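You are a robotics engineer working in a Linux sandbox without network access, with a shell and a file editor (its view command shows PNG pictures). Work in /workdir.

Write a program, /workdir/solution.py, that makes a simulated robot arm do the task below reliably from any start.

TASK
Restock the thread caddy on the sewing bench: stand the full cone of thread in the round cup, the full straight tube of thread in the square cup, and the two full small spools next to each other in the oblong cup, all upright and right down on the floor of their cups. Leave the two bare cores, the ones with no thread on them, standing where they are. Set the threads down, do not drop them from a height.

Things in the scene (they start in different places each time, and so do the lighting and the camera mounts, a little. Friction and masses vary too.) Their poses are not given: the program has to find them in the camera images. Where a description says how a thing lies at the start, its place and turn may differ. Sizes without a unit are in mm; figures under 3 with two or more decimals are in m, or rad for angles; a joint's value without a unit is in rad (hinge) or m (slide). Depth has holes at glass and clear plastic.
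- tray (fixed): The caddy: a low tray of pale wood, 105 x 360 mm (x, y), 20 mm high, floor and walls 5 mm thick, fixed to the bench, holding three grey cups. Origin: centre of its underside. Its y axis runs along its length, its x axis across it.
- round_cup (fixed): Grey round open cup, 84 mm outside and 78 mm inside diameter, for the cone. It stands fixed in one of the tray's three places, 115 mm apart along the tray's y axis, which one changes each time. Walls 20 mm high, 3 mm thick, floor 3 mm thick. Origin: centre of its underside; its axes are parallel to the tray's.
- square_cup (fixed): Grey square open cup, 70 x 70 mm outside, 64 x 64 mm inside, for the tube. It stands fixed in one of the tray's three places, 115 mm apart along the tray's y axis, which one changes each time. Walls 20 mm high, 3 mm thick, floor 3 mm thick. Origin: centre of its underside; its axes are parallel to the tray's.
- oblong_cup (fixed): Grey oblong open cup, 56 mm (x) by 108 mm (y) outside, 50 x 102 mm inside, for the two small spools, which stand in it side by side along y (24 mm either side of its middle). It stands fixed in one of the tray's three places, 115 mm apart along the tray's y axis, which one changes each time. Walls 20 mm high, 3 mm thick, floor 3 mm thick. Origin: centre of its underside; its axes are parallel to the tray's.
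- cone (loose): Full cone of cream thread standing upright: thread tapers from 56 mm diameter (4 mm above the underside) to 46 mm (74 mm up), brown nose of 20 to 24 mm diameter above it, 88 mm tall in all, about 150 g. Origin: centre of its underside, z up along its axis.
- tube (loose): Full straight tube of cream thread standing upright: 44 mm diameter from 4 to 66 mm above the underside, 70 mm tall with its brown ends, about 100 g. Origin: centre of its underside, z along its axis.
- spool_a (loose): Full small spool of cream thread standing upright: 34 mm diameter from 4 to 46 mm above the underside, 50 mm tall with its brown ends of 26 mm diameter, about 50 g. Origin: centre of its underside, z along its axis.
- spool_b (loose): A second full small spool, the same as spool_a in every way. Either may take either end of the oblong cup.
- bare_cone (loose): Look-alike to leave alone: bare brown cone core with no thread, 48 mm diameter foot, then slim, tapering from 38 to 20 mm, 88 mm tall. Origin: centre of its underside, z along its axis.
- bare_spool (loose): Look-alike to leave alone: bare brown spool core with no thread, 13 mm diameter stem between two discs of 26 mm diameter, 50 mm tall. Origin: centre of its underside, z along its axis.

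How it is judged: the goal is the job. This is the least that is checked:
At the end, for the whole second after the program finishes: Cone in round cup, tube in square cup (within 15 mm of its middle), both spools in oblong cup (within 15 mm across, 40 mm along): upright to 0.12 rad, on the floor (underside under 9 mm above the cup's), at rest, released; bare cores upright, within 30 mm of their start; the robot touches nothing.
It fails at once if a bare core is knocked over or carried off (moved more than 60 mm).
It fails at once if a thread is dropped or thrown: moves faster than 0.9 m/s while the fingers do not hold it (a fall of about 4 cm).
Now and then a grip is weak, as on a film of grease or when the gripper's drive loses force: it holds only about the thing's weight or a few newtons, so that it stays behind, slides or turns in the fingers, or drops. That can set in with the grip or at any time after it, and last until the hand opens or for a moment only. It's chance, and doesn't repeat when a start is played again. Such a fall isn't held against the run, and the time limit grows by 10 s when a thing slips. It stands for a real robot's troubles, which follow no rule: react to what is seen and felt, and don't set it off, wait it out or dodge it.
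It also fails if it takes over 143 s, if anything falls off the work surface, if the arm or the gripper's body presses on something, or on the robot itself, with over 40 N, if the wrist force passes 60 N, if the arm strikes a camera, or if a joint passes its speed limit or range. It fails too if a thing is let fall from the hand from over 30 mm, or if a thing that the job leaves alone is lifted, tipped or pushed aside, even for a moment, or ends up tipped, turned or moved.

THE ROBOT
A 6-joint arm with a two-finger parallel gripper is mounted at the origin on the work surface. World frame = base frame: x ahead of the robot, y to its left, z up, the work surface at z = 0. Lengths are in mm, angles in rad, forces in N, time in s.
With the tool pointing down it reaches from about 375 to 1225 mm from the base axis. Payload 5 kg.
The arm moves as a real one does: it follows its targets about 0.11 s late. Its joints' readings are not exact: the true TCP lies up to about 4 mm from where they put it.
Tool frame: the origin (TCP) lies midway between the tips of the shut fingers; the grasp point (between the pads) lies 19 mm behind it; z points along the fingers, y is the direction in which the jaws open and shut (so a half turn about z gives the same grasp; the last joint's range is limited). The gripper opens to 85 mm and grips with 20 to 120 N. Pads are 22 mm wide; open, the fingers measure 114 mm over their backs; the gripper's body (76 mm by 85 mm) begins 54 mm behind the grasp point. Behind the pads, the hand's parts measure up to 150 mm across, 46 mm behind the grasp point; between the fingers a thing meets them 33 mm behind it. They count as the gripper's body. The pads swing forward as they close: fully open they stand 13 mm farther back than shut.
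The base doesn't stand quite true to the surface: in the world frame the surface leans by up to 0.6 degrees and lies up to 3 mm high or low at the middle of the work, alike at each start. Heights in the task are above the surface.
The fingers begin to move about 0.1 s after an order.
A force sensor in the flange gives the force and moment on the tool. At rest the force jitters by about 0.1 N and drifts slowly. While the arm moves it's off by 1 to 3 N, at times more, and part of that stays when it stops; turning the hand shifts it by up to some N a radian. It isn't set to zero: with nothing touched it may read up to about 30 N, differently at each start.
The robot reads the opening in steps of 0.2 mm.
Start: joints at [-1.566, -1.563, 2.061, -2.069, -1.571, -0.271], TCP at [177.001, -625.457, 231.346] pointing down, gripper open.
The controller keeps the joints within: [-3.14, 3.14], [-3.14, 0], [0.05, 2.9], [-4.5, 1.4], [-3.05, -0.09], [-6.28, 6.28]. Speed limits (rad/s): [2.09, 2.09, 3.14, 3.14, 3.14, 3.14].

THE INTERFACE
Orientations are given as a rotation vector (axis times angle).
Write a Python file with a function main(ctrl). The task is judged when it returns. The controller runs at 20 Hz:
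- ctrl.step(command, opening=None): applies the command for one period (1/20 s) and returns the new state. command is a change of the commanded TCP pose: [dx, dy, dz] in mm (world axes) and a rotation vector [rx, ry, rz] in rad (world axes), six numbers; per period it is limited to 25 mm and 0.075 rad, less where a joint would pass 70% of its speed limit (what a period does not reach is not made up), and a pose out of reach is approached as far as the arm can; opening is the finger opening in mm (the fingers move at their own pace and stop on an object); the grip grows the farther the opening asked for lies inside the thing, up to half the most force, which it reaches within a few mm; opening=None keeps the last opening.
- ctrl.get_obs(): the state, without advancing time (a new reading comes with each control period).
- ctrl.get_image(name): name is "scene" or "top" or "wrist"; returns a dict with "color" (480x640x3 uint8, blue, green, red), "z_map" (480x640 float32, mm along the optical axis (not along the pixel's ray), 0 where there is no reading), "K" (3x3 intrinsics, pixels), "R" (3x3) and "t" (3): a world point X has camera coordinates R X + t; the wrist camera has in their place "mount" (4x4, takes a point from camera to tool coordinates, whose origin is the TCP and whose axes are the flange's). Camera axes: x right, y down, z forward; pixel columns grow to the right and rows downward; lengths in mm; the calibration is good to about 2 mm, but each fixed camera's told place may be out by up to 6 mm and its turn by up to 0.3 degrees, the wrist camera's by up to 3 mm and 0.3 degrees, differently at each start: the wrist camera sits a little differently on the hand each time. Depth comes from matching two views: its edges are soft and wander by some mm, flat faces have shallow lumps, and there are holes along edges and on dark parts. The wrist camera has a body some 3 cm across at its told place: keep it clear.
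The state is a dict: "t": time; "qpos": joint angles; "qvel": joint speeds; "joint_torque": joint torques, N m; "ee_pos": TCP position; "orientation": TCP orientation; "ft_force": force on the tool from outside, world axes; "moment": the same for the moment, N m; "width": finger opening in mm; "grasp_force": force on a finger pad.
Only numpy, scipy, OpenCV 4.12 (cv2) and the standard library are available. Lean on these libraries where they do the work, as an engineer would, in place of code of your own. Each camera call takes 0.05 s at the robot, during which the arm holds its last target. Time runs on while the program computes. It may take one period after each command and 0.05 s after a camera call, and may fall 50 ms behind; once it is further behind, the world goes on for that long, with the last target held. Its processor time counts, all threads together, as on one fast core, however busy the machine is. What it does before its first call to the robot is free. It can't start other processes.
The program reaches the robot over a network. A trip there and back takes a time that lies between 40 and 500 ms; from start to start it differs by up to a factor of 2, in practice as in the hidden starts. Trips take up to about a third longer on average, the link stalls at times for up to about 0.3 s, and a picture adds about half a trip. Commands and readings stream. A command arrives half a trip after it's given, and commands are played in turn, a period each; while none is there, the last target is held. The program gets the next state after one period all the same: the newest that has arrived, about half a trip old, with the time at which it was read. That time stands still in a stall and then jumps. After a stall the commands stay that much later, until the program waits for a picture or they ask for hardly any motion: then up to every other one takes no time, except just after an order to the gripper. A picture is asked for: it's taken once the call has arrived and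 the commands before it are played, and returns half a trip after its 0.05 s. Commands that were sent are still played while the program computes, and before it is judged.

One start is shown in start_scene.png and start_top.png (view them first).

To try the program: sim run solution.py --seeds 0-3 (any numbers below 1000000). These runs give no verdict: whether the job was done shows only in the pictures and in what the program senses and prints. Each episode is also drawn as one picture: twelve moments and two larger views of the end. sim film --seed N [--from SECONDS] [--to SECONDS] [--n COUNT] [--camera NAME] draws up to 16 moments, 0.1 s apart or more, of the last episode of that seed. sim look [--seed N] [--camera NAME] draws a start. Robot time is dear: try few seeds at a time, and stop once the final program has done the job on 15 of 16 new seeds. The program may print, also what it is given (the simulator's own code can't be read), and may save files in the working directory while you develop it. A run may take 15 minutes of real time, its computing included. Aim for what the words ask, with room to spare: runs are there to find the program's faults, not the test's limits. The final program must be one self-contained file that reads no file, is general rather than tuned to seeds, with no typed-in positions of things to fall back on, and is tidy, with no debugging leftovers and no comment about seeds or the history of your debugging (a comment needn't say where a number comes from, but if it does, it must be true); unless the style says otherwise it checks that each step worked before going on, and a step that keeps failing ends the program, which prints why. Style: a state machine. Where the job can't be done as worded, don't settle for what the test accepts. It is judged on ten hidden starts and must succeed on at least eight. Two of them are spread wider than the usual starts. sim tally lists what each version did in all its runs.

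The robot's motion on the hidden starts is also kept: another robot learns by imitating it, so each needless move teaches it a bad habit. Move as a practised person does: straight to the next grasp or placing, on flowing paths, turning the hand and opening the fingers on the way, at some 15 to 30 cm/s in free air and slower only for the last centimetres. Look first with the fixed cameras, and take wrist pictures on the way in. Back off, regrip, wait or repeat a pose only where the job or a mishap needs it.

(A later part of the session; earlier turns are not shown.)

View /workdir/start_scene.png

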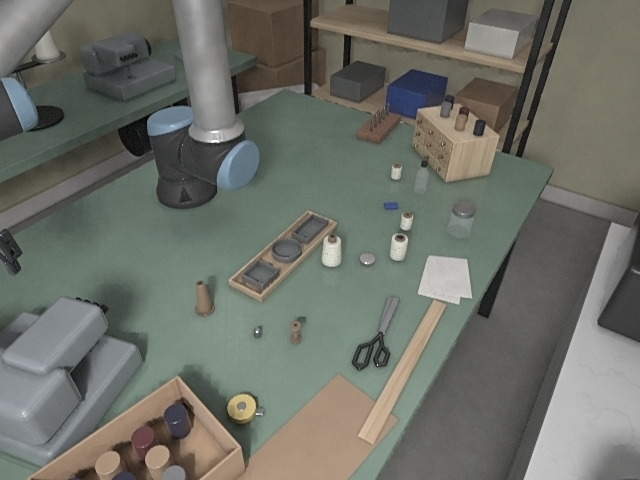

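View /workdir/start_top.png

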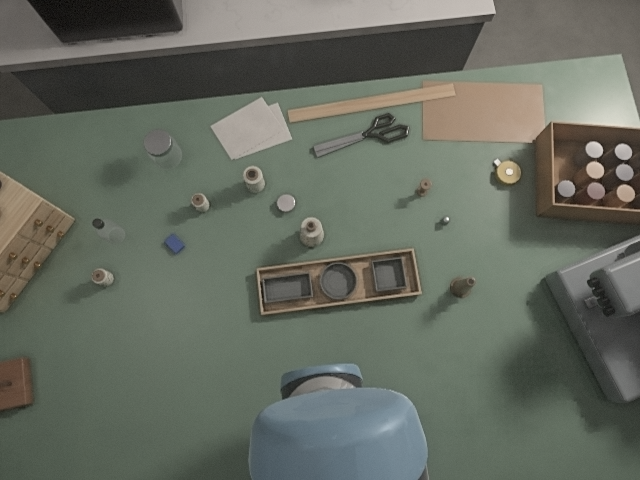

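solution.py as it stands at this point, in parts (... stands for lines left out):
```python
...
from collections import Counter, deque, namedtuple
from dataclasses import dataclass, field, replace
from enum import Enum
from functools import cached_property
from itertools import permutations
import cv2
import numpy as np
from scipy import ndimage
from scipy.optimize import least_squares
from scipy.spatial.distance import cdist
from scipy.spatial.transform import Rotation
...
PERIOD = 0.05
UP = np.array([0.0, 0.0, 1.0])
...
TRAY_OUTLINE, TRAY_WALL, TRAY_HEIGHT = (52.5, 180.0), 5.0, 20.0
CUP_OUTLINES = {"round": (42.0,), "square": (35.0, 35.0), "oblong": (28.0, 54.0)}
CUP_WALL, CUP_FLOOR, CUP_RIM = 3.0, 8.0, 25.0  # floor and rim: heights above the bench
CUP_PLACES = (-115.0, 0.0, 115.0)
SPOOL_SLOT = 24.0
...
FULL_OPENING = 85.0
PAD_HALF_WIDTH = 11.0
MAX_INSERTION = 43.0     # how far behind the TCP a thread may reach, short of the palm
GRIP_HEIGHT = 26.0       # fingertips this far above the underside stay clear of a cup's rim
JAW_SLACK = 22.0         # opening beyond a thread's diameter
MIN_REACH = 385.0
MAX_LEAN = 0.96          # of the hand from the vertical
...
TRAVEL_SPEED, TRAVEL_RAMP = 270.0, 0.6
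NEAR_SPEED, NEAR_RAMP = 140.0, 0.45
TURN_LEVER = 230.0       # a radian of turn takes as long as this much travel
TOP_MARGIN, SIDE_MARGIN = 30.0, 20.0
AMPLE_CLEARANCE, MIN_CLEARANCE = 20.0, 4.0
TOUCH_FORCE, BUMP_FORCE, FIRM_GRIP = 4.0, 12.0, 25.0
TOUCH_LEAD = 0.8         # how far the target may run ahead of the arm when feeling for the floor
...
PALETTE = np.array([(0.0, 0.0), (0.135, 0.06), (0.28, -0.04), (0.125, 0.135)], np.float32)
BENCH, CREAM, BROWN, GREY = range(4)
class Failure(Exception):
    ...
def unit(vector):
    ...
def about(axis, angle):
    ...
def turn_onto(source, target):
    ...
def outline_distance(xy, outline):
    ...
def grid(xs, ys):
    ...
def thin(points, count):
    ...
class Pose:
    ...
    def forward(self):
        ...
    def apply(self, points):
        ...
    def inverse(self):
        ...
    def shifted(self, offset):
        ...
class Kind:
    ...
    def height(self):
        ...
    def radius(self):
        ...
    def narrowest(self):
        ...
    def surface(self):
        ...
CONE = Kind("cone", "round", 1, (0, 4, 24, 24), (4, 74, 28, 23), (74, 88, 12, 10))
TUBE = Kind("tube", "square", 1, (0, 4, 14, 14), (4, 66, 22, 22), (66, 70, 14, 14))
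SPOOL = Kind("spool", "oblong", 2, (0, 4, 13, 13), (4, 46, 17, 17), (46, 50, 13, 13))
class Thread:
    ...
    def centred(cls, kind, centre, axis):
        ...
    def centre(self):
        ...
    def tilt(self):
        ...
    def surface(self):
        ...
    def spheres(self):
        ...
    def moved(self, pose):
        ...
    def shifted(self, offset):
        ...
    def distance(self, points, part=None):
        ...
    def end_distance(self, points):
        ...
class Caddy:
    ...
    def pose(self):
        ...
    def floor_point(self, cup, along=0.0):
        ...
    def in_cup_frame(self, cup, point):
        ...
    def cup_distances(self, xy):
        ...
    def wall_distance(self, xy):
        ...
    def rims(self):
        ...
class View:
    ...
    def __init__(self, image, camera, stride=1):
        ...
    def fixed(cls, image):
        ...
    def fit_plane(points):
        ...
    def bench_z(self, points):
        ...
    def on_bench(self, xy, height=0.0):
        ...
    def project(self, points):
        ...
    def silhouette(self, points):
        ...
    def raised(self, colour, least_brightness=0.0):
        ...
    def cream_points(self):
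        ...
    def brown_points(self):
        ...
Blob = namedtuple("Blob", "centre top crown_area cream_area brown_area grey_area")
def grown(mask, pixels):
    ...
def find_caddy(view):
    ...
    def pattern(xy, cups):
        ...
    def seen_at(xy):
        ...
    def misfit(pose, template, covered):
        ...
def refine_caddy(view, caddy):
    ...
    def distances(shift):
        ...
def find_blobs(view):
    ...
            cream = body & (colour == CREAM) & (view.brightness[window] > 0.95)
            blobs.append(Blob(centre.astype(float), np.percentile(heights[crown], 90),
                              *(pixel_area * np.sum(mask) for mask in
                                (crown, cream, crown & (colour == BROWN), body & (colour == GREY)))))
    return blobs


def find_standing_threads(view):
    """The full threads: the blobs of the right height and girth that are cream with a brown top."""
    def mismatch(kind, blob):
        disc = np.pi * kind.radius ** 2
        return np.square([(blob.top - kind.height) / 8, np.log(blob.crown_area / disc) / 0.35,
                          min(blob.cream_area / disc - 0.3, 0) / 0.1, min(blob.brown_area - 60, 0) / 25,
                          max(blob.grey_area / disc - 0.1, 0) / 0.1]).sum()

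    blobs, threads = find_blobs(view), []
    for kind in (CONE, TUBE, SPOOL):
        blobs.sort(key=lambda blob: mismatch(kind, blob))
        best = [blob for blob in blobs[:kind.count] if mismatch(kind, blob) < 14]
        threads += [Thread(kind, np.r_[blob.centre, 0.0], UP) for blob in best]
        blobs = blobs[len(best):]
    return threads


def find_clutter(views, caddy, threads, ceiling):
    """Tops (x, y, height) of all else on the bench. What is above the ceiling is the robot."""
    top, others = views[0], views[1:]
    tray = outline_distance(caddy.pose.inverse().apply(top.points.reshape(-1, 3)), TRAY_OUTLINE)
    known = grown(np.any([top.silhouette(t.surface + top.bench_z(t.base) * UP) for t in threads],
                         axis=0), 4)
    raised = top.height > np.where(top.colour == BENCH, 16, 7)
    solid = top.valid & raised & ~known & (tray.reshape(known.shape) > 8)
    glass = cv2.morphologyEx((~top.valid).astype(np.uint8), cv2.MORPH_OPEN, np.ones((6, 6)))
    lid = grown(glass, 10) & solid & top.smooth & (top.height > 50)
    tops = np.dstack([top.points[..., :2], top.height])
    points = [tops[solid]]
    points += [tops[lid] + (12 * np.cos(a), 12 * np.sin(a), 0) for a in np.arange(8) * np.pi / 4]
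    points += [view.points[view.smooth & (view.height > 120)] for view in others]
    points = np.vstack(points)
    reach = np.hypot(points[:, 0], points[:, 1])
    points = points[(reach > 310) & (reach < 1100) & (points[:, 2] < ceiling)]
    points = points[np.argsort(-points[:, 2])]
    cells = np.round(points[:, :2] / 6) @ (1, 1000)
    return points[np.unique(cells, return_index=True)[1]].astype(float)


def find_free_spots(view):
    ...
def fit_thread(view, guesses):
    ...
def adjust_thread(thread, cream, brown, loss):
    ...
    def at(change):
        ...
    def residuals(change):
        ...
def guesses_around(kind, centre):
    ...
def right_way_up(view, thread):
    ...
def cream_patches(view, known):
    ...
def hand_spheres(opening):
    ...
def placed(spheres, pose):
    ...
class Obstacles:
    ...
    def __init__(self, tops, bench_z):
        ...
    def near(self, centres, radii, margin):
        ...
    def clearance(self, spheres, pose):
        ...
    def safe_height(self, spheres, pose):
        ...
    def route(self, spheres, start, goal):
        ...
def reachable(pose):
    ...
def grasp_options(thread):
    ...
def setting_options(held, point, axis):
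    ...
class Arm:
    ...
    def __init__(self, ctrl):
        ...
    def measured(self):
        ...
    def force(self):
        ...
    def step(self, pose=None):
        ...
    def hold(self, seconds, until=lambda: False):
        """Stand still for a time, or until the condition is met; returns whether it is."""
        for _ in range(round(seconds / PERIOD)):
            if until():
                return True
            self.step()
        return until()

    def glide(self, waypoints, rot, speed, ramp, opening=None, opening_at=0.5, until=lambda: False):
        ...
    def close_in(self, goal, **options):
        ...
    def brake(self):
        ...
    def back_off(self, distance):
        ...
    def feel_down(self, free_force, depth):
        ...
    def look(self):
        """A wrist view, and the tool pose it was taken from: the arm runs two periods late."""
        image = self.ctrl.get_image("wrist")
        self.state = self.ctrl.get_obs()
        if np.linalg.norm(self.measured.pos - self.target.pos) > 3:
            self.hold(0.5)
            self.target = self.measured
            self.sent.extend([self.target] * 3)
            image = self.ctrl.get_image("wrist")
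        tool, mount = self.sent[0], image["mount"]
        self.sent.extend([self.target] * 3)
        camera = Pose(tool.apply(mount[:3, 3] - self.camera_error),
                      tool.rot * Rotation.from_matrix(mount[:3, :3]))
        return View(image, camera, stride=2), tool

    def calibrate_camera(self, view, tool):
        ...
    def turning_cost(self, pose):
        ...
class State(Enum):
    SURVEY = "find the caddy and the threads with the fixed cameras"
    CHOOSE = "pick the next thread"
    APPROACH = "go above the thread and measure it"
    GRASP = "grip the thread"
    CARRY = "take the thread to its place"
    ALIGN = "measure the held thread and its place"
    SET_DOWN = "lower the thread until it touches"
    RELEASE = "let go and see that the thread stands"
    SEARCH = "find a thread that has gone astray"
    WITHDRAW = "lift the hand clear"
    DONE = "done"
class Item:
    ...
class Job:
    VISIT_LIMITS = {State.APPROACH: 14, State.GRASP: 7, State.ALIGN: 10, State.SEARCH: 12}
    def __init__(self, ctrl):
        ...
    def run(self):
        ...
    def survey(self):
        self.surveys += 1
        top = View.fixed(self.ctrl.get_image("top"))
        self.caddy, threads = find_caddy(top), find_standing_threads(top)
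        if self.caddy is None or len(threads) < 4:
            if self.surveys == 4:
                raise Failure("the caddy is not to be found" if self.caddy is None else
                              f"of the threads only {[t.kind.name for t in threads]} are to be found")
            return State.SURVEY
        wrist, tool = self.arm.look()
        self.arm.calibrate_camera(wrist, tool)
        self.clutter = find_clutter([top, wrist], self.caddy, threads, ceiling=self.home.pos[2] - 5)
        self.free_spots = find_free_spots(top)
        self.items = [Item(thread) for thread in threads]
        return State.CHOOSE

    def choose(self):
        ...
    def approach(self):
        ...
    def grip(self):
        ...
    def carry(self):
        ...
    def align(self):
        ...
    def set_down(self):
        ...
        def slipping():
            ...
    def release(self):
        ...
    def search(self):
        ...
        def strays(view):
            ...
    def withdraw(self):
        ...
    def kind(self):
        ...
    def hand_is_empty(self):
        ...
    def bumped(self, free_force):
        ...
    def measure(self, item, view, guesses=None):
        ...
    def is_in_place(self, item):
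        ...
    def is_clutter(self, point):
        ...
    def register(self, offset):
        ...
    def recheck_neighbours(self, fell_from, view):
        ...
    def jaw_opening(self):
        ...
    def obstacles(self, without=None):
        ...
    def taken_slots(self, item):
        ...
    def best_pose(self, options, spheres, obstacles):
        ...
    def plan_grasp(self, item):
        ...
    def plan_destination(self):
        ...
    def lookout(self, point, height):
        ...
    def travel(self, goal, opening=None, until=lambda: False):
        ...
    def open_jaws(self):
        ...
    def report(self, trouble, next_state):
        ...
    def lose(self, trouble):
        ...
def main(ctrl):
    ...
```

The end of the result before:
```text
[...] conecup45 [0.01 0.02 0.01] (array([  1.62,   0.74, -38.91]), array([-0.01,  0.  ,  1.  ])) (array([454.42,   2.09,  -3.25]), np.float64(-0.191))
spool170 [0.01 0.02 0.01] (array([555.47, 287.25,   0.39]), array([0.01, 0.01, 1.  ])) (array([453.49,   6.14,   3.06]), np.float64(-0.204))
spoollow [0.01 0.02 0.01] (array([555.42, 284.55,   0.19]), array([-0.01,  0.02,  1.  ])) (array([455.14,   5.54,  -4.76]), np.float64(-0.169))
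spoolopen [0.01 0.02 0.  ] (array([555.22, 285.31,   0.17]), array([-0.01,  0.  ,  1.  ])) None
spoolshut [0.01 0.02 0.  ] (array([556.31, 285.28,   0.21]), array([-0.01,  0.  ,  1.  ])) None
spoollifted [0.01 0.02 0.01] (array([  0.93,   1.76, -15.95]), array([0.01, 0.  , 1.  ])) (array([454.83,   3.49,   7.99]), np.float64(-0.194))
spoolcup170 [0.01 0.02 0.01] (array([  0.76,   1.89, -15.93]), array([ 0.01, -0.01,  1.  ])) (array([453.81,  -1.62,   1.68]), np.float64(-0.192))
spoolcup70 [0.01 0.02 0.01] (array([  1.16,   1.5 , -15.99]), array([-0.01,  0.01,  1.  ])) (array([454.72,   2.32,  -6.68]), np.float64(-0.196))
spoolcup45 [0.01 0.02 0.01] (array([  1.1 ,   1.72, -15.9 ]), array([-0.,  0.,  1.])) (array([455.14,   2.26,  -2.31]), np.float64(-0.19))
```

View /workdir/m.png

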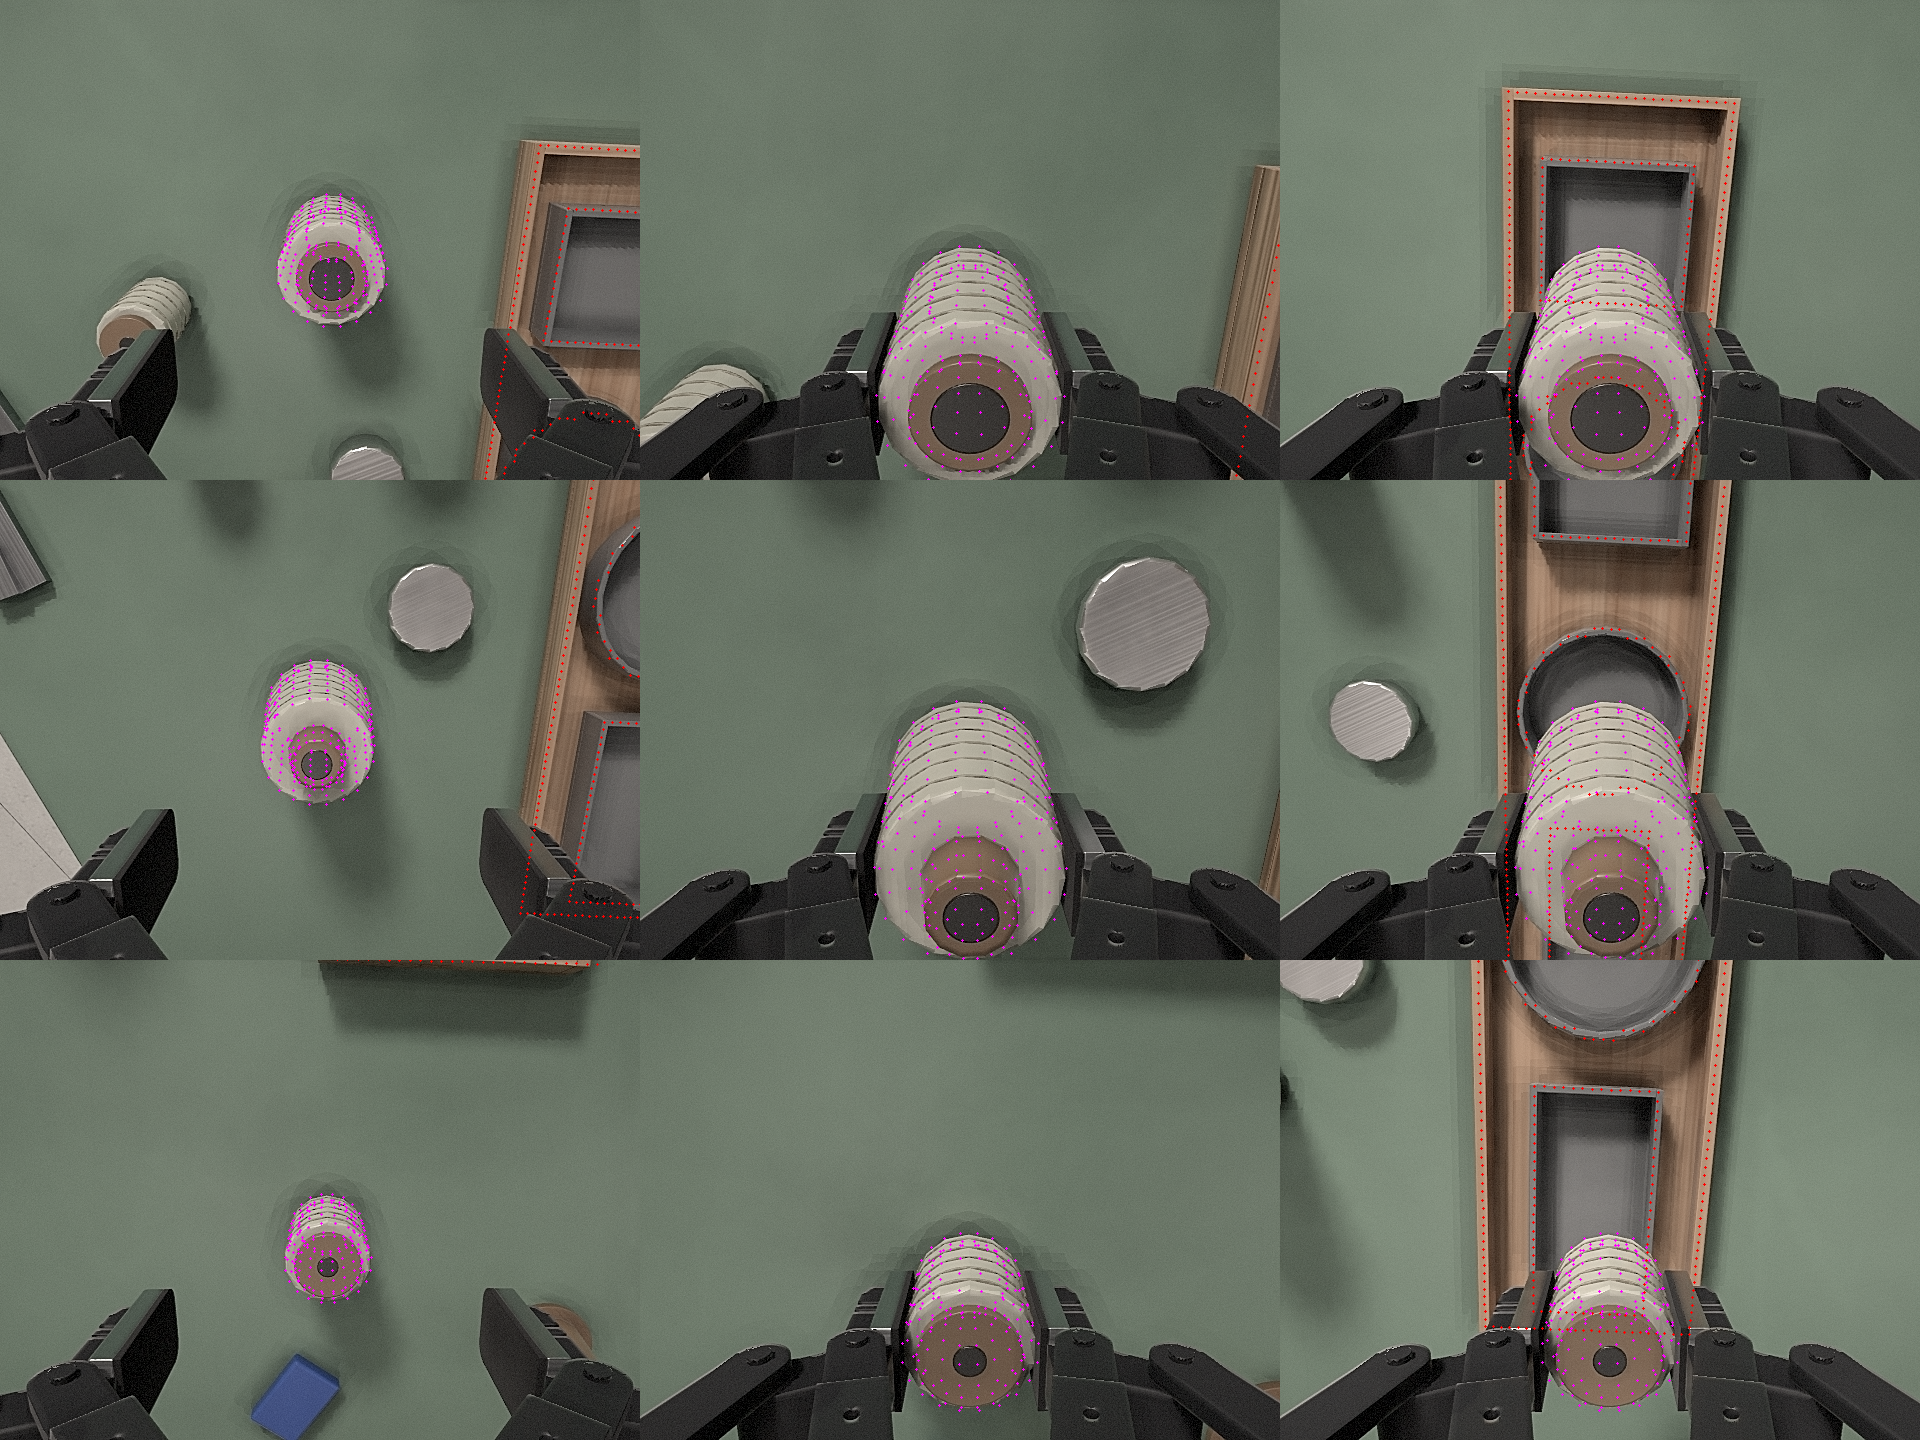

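```bash
cd /workdir; python3 - <<'E'
s=open('solution.py').read()
def rep(a,b):
    global s
    assert s.count(a)==1,(s.count(a),a)
    s=s.replace(a,b)
a=s.index("def find_standing_threads");b=s.index("def find_clutter")
s=s[:a]+'''def find_standing_threads(top, side):
    """The full threads: blobs of the right height and girth, with a brown top and cream flanks."""
    flank = side.valid & (side.colour == CREAM) & (side.brightness > 1) & (np.abs(side.height - 55) < 43)
    flank_xy, flank_areas = side.points[flank][:, :2], np.square(side.pixel_size[flank])

    def mismatch(kind, blob):
        disc = np.pi * kind.narrowest ** 2 / 4
        cream = blob.cream_area + flank_areas[np.linalg.norm(flank_xy - blob.centre, axis=1) < 34].sum()
        return np.square([(blob.top - kind.height) / 6, np.log(blob.crown_area / (0.7 * disc)) / 0.3,
                          min(cream / disc - 0.7, 0) / 0.15, min(blob.brown_area - 100, 0) / 30,
                          max(blob.grey_area / disc - 0.1, 0) / 0.1]).sum()

    blobs, threads = find_blobs(top), []
    for kind in (CONE, TUBE, SPOOL):
        blobs.sort(key=lambda blob: mismatch(kind, blob))
        best = [blob for blob in blobs[:kind.count] if mismatch(kind, blob) < 12]
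        threads += [Thread(kind, np.r_[blob.centre, 0.0], UP) for blob in best]
        blobs = blobs[len(best):]
    return threads


'''+s[b:]
rep('''        top = View.fixed(self.ctrl.get_image("top"))
        self.caddy, threads = find_caddy(top), find_standing_threads(top)
''','''        top, side = (View.fixed(self.ctrl.get_image(name)) for name in ("top", "scene"))
        self.caddy, threads = find_caddy(top), find_standing_threads(top, side)
''')
rep('''        image = self.ctrl.get_image("wrist")
        self.state = self.ctrl.get_obs()
''','''        self.step()
        image = self.ctrl.get_image("wrist")
        self.state = self.ctrl.get_obs()
''')
open('solution.py','w').write(s)
E
cat > devtail.py <<'E'

# ---- development wrapper
import pickle as _pk, time as _tm, os as _os
np.set_printoptions(precision=2,suppress=True,linewidth=200)
_main=main
class _Rec:
    def __init__(s,c): s.c=c;s.log=[];s.pics=[];s.job=None;s.name='';s.hook=None
    def step(s,cmd,op=None):
        if s.hook: op=s.hook(s,op)
        o=s.c.step(cmd,op);s.log.append((s.name,np.array(cmd),op,o));return o
    def get_obs(s): return s.c.get_obs()
    def get_image(s,n):
        im=s.c.get_image(n);a=s.job.arm if s.job else None
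        s.pics.append((s.name,n,im,s.c.get_obs()['t'],a and (a.sent[0].pos,a.sent[0].rot.as_rotvec(),a.camera_error.copy())));return im
def _wrap(name,rec):
    f=getattr(Job,name)
    def g(self):
        rec.job=self;rec.name=name;t=self.arm.state['t'];n0=len(rec.log)
        r=f(self);it=self.item;x=''
        if name=='survey': x=f"{self.caddy} {[(i.thread.kind.name,i.thread.base[:2].round()) for i in self.items]} cam {self.arm.camera_error}"
        if name=='approach' and self.grasp: x=f"base {it.thread.base} ax {it.thread.axis} bench {self.bench_z:.1f} slant {self.slant:.2f} room {self.plan_grasp(it)[2]:.0f}" if VERBOSE else ''
        if name=='grip': x=f"w {self.arm.state['width']:.1f} f {self.arm.state['grasp_force']:.0f}"
        if name=='align' and self.held: x=f"held {self.held.base} {self.held.axis} corr {(self.setting.pos-self.arm.target.pos)}"
        if name=='set_down' : x=f"touch dz {self.arm.measured.pos[2]-self.setting.pos[2]:.2f}"
        if name in('release','search'): x=f"in cup {self.caddy.in_cup_frame(self.kind.cup,it.thread.base)} ax {it.thread.axis} done {it.done}"
        F=np.array([l[3]['ft_force'] for l in rec.log[n0:]]).reshape(-1,3)
        if len(F): x+=f" dF {np.linalg.norm(F-F[0],axis=1).max():.0f}"
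        if name!='choose' and (VERBOSE or name in('survey','release','search')): print(f"{t:5.1f} {name:9s}{it.thread.kind.name if it else '':6s}{x}")
        return r
    setattr(Job,name,g)
def main(ctrl):
    rec=_Rec(ctrl);rec.hook=HOOK
    for n in 'survey choose approach grip carry align set_down release search withdraw'.split(): _wrap(n,rec)
    try: _main(rec)
    finally:
        fn='/workdir/data/r_%d.pkl'%(int(rec.pics[0][2]['t'].sum()*1000)%100000)
        _pk.dump((rec.log,rec.pics),open(fn,'wb'));print(fn)
E
cat > mk.sh <<'E'
#!/bin/bash
(cat solution.py; echo "VERBOSE=${V:-1};HOOK=None"; [ -n "$1" ] && cat $1; cat devtail.py) > dev.py
E
chmod +x mk.sh; ./mk.sh; sim run dev.py --seeds 0-1
```

```text
seed 0: ran (31.74 s, 0.32 s of it while the program computed)
  peaks (forces smoothed over 0.04 s; joint_speed as a share of its limit): {'wrist_N': 16.47, 'joint_speed': 0.29}
  printed:
      0.0 survey         Caddy(origin=array([455.25,   4.63,   0.  ]), yaw=np.float64(-0.19870693152246843), places={'square': -115.0, 'round': 0.0, 'oblong': 115.0}) [('cone', array([632.,  36.])), ('tube', array([ 567., -150.])), ('spool', array([ 661., -126.])), ('spool', array([554., 279.]))] cam [-1.38 -0.71  0.  ] dF 0
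      0.9 approach tube  base [ 570.76 -151.7     0.39] ax [0. 0. 1.] bench 0.1 slant 0.00 room 20 dF 2
      4.2 grip     tube  w 42.6 f 61 dF 4
      5.4 carry    tube   dF 7
      6.7 align    tube  held [-0.04 -0.1  26.75] [-0.  0. -1.] corr [ -4.95  -3.01 -52.37] dF 0
      7.0 set_down tube  touch dz 0.58 dF 15
      8.2 release  tube  in cup [ 0.18 -0.11  0.84] ax [0. 0. 1.] done True dF 15
      8.7 approach spool base [ 665.79 -128.04    1.07] ax [0. 0. 1.] bench 0.8 slant 0.00 room 20 dF 3
     10.8 grip     spool w 31.7 f 59 dF 3
     11.9 carry    spool  dF 7
     13.7 align    spool held [-0.21 -0.28 25.87] [-0.01  0.   -1.  ] corr [  0.92  -0.04 -50.16] dF 0
     14.0 set_down spool touch dz 0.47 dF 10
     15.3 release  spool in cup [ -0.03 -24.09   0.9 ] ax [0. 0. 1.] done True dF 5
     15.8 approach cone  base [634.95  34.55   2.26] ax [0. 0. 1.] bench 1.8 slant 0.00 room 20 dF 3
     17.6 grip     cone  w 46.4 f 61 dF 10
     18.8 carry    cone   dF 13
     20.2 align    cone  held [-0.39 -1.08 45.27] [ 0.    0.02 -1.  ] corr [ -0.74  -0.67 -51.71] dF 0
     20.5 set_down cone  touch dz 0.30 dF 8
     21.8 release  cone  in cup [-0.01  0.1   1.05] ax [0. 0. 1.] done True dF 9
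     22.4 approach spool base [554.68 283.95   3.64] ax [0. 0. 1.] bench 3.4 slant 0.00 room 20 dF 3
     24.5 grip     spool w 31.7 f 59 dF 6
     25.6 carry    spool  dF 8
     26.9 align    spool held [ 0.04 -0.51 26.05] [-0.    0.01 -1.  ] corr [  0.68   0.68 -50.3 ] dF 0
     27.5 set_down spool touch dz 0.18 dF 11
     28.9 release  spool in cup [ 0.25 24.12  0.9 ] ax [0. 0. 1.] done True dF 16
     29.4 withdraw spool  dF 2
    The caddy is restocked.
    /workdir/data/r_84829.pkl
seed 1: ran (33.07 s, 0.29 s of it while the program computed)
  peaks (forces smoothed over 0.04 s; joint_speed as a share of its limit): {'wrist_N': 16.58, 'joint_speed': 0.32}
  printed:
      0.0 survey         Caddy(origin=array([580.2 ,  -2.78,   0.  ]), yaw=np.float64(0.1772636785780289), places={'round': -115.0, 'oblong': 0.0, 'square': 115.0}) [('cone', array([391., 252.])), ('tube', array([ 508., -206.])), ('spool', array([566., 266.])), ('spool', array([675.,  28.]))] cam [-0.76 -3.65  0.  ] dF 0
      0.8 approach tube  base [ 514.71 -217.62   -0.33] ax [0. 0. 1.] bench -0.6 slant 0.00 room 19 dF 2
      3.8 grip     tube  w 42.6 f 61 dF 3
      5.1 carry    tube   dF 7
      7.1 align    tube  held [ 0.39 -0.76 26.95] [-0.    0.01 -1.  ] corr [ -0.14  -0.23 -49.21] dF 0
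      7.3 set_down tube  touch dz 0.34 dF 8
      8.6 release  tube  in cup [ 0.09 -0.22  0.81] ax [0. 0. 1.] done True dF 9
      9.1 approach spool base [682.85  17.6    2.24] ax [0. 0. 1.] bench 1.9 slant 0.00 room 20 dF 4
     11.2 grip     spool w 31.7 f 59 dF 2
     12.3 carry    spool  dF 6
     13.5 align    spool held [ 0.07 -0.45 26.08] [-0.  0. -1.] corr [ -1.08  -0.91 -52.23] dF 0
     13.7 set_down spool touch dz 0.42 dF 10
     15.0 release  spool in cup [ 0.08 24.11  1.01] ax [0. 0. 1.] done True dF 12
     15.6 approach spool base [575.93 257.45   3.58] ax [0. 0. 1.] bench 3.3 slant 0.00 room 20 dF 2
     17.6 grip     spool w 32.0 f 60 dF 4
     18.7 carry    spool  dF 7
     20.8 align    spool held [-0.15  0.25 26.15] [ 0.01 -0.01 -1.  ] corr [  0.58   0.22 -51.42] dF 0
     21.0 set_down spool touch dz 0.25 dF 7
     22.4 release  spool in cup [  0.25 -24.12   0.79] ax [0. 0. 1.] done True dF 10
     22.9 approach cone  base [403.56 246.59   2.89] ax [0. 0. 1.] bench 2.4 slant 0.00 room 20 dF 3
     25.1 grip     cone  w 46.6 f 59 dF 17
     26.4 carry    cone   dF 16
     28.8 align    cone  held [-0.09 -0.47 45.56] [ 0.01  0.01 -1.  ] corr [ -0.11   0.22 -51.33] dF 0
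     29.1 set_down cone  touch dz 0.21 dF 7
     30.4 release  cone  in cup [0.22 0.18 0.83] ax [0. 0. 1.] done True dF 8
     30.9 withdraw cone   dF 2
    The caddy is restocked.
    /workdir/data/r_23992.pkl
seed 0 drawn, picture: /workdir/pics/film_12_0.png
seed 1 drawn, picture: /workdir/pics/film_12_1.png
2 run
```

View /workdir/pics/film_12_1.png

```bash
cd /workdir; cat > plot.py <<'E'
import pickle,sys,numpy as np,cv2
log,pics=pickle.load(open(sys.argv[1],'rb'))
t=np.array([l[3]['t'] for l in log]);P=np.array([l[3]['ee_pos'] for l in log]);F=np.array([l[3]['ft_force'] for l in log])
w=np.array([l[3]['width'] for l in log]);g=np.array([l[3]['grasp_force'] for l in log]);v=np.array([np.linalg.norm(l[1][:3])*20 for l in log])
a=np.full((1000,1900,3),255,np.uint8);k=1880/t[-1]
def pl(x,y,c): cv2.polylines(a,[np.c_[x,y].astype(np.int32)],False,c,1,cv2.LINE_AA)
pl(t*k,280-P[:,2],(255,0,0));pl(t*k,280-v*.8,(0,150,0));pl(t*k,420-w,(0,0,0));pl(t*k,420-g,(0,0,255));pl(t*k,520-4*(F[:,2]-F[0,2]),(200,0,200))
for i in range(int(t[-1])):cv2.putText(a,str(i),(int(i*k),295),0,.35,(0,0,0))
pl(500-P[:,1]*.6,1050-P[:,0]*.6,(255,0,0));pl(1400-P[:,1]*.7,950-P[:,2]*1.4,(255,0,0))
cv2.imwrite('m.png',a)
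E
python3 plot.py data/r_23992.pkl
```

View /workdir/m.png

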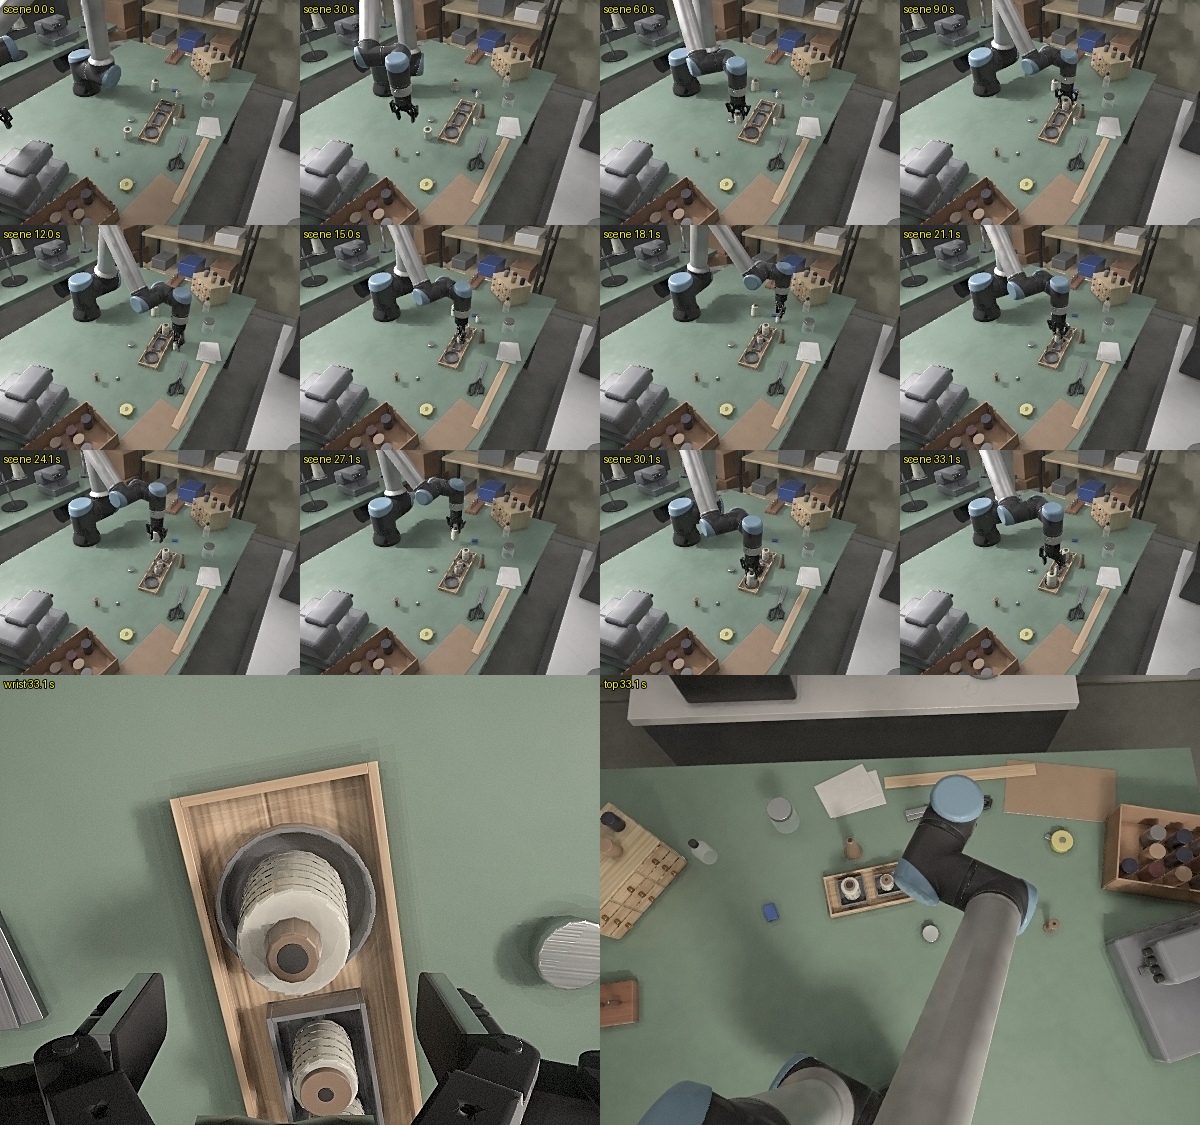

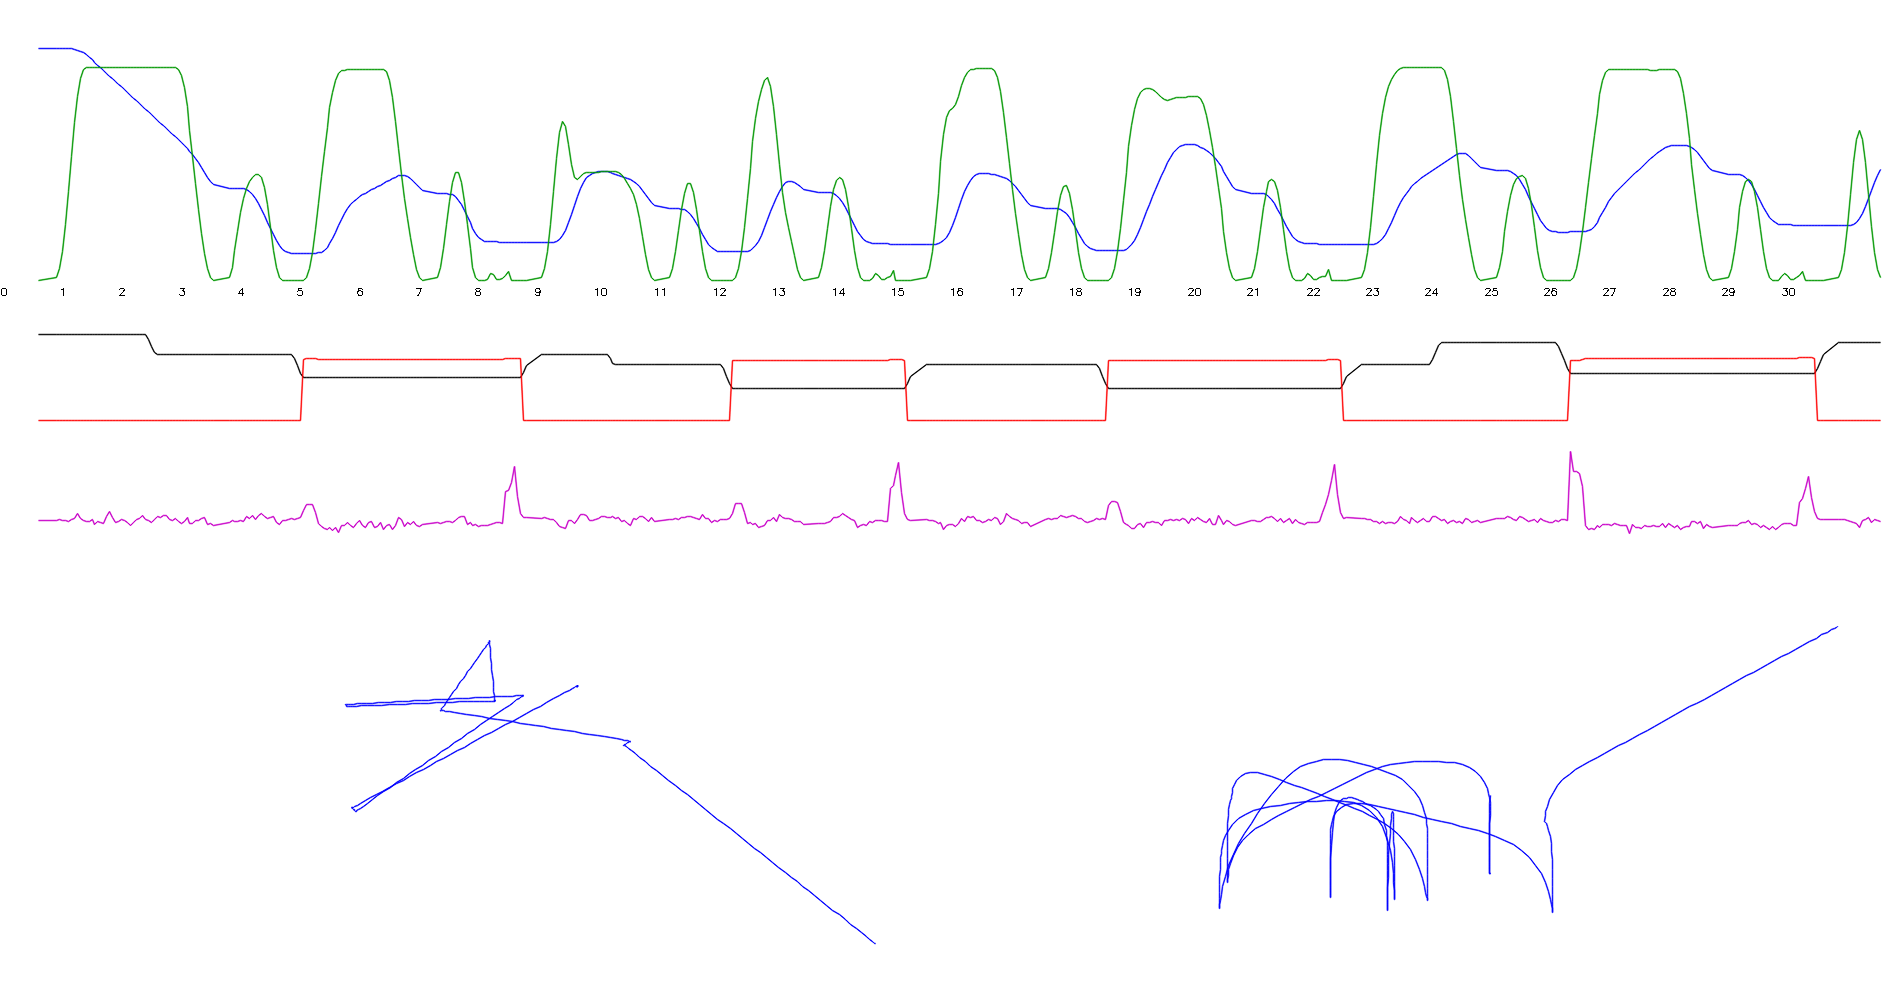

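```bash
cd /workdir; V=0 ./mk.sh; sim run dev.py --seeds 2-7 | cut -c1-220 | grep -v -e survey -e drawn
```

```text
seed 2: ran (29.97 s, 0.28 s of it while the program computed)
  peaks (forces smoothed over 0.04 s; joint_speed as a share of its limit): {'wrist_N': 16.34, 'joint_speed': 0.29}
  printed:
      8.9 release  tube  in cup [0.18 0.1  0.52] ax [0. 0. 1.] done True dF 10
     15.2 release  spool in cup [ 0.37 23.71  0.42] ax [0. 0. 1.] done True dF 17
     21.2 release  spool in cup [  0.01 -24.17   0.61] ax [0. 0. 1.] done True dF 16
     27.3 release  cone  in cup [ 0.38 -0.02  0.66] ax [0. 0. 1.] done True dF 12
    The caddy is restocked.
    /workdir/data/r_52762.pkl
seed 3: ran (31.02 s, 0.25 s of it while the program computed)
  peaks (forces smoothed over 0.04 s; joint_speed as a share of its limit): {'wrist_N': 14.15, 'joint_speed': 0.25}
  printed:
      7.2 release  spool in cup [  0.12 -24.17   0.69] ax [0. 0. 1.] done True dF 14
     14.4 release  cone  in cup [ 0.36 -0.13  0.87] ax [0. 0. 1.] done True dF 12
     20.4 release  tube  in cup [ 0.2  -0.05  0.67] ax [0. 0. 1.] done True dF 14
     28.4 release  spool in cup [ 0.26 24.02  0.75] ax [0. 0. 1.] done True dF 15
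    The caddy is restocked.
    /workdir/data/r_72544.pkl
seed 4: ran (35.84 s, 0.29 s of it while the program computed)
  peaks (forces smoothed over 0.04 s; joint_speed as a share of its limit): {'wrist_N': 18.57, 'joint_speed': 0.25}
  printed:
      8.4 release  spool in cup [ -0.05 -24.18   0.62] ax [0. 0. 1.] done True dF 18
     14.8 release  cone  in cup [0.47 0.1  0.7 ] ax [0. 0. 1.] done True dF 12
     22.8 release  tube  in cup [0.16 0.05 0.69] ax [0. 0. 1.] done True dF 11
    26.9 s: the spool slipped out of the fingers
     27.5 search   spool in cup [-40.67 250.01  -5.72] ax [0. 0. 1.] done False dF 0
     33.2 release  spool in cup [ 0.38 24.09  0.76] ax [0. 0. 1.] done True dF 10
    The caddy is restocked.
    /workdir/data/r_67312.pkl
seed 5: ran (34.37 s, 1.82 s of it while the program computed)
  peaks (forces smoothed over 0.04 s; joint_speed as a share of its limit): {'wrist_N': 14.96, 'joint_speed': 0.68}
  printed:
      8.3 release  tube  in cup [-0.17 -0.26  0.4 ] ax [0. 0. 1.] done True dF 13
    15.4 s: the spool did not stay where it was put
     14.8 release  spool in cup [ -0.11 -23.88   0.47] ax [ 0. -0.  1.] done False dF 17
     16.3 search   spool in cup [ -0.11 -23.88   0.47] ax [ 0. -0.  1.] done False dF 2
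     17.3 search   spool in cup [ -0.11 -23.88   0.47] ax [ 0. -0.  1.] done False dF 1
     18.5 search   spool in cup [ -0.11 -23.88   0.47] ax [ 0. -0.  1.] done False dF 2
     20.2 search   spool in cup [ -0.11 -23.88   0.47] ax [ 0. -0.  1.] done False dF 2
     22.0 search   spool in cup [ -0.11 -23.88   0.47] ax [ 0. -0.  1.] done False dF 3
     23.6 search   spool in cup [ -0.11 -23.88   0.47] ax [ 0. -0.  1.] done False dF 3
    Stopped: the bench is not to be seen in a picture
    /workdir/data/r_33385.pkl
seed 6: ran (31.4 s, 0.16 s of it while the program computed)
  peaks (forces smoothed over 0.04 s; joint_speed as a share of its limit): {'wrist_N': 18.57, 'joint_speed': 0.3}
  printed:
      7.5 release  spool in cup [ -0.23 -23.92   0.47] ax [0. 0. 1.] done True dF 4
     13.8 release  cone  in cup [0.22 0.04 0.47] ax [0. 0. 1.] done True dF 18
     21.4 release  spool in cup [ 0.47 23.82  0.48] ax [0. 0. 1.] done True dF 16
     28.7 release  tube  in cup [ 0.08 -0.07  0.39] ax [0. 0. 1.] done True dF 19
    The caddy is restocked.
    /workdir/data/r_79964.pkl
seed 7: ran (42.78 s, 0.53 s of it while the program computed)
  peaks (forces smoothed over 0.04 s; joint_speed as a share of its limit): {'wrist_N': 17.7, 'joint_speed': 0.45}
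  printed:
    7.9 s: the spool did not stay where it was put
      7.4 release  spool in cup [  0.11 -24.12   0.32] ax [-0.    0.01  1.  ] done False dF 19
      8.8 search   spool in cup [ 12.18 -25.39   5.58] ax [-0.34  0.11  0.94] done False dF 0
    16.8 s: the spool does not stand properly in its cup
     16.3 release  spool in cup [ -8.44 -22.19  49.33] ax [ 0.44 -0.13 -0.89] done False dF 12
     23.9 release  tube  in cup [ 0.21  0.38 -0.19] ax [0. 0. 1.] done True dF 17
    33.1 s: the spool was not felt to touch down; the grip may be weak
     33.1 release  spool in cup [ 0.33 23.83  0.35] ax [0. 0. 1.] done True dF 1
     40.1 release  cone  in cup [0.35 0.16 0.47] ax [0. 0. 1.] done True dF 19
    The caddy is restocked.
    /workdir/data/r_37815.pkl
6 run
```

```bash
cd /workdir; cat > rv.py <<'E'
import pickle,sys,numpy as np,cv2
from solution import *
np.set_printoptions(precision=2,suppress=True,linewidth=160)
def mkview(p):
    st,n,im,t,a=p
    if n!='wrist':return View.fixed(im),None
    tool=Pose(a[0],Rotation.from_rotvec(a[1]));M=im['mount']
    return View(im,Pose(tool.apply(M[:3,3]-a[2]),tool.rot*Rotation.from_matrix(M[:3,:3])),2),tool
def tile(p):
    a=p[2]['color'].copy();cv2.putText(a,f'{p[0]} {p[3]:.1f}',(5,20),0,.7,(0,0,255),2)
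    try:
        v,_=mkview(p);b=np.array([(0,120,0),(200,255,255),(30,80,160),(128,128,128)],np.uint8)[v.colour];b[~v.smooth]//=3
        b[(v.colour==CREAM)&(v.brightness<.7)]=(255,0,255);b=cv2.resize(b,(640,480),interpolation=0)
    except Failure: b=a*0
    return np.hstack([a,b])
def show(ps):
    t=[tile(p) for p in ps]
    if len(t)%2:t.append(t[0]*0)
    cv2.imwrite('m.png',cv2.resize(np.vstack([np.hstack(t[i:i+2]) for i in range(0,len(t),2)]),None,fx=.75,fy=.75,interpolation=cv2.INTER_AREA))
def load(n): return pickle.load(open(f'data/r_{n}.pkl','rb'))
E
python3 - <<'E'
from rv import *
a=[p for p in load(33385)[1] if p[1]=='wrist'];b=[p for p in load(37815)[1] if p[1]=='wrist']
print([(i,p[0]) for i,p in enumerate(a)]);show([a[5],a[6],a[7],a[-1],b[3],b[4],b[5],[p for p in b if p[0]=='release'][1]])
E
```

View /workdir/m.png

```text
[(0, 'survey'), (1, 'approach'), (2, 'align'), (3, 'release'), (4, 'approach'), (5, 'align'), (6, 'release'), (7, 'search'), (8, 'search'), (9, 'search'), (10, 'search'), (11, 'search'), (12, 'search'), (13, 'search'), (14, 'search')]
```

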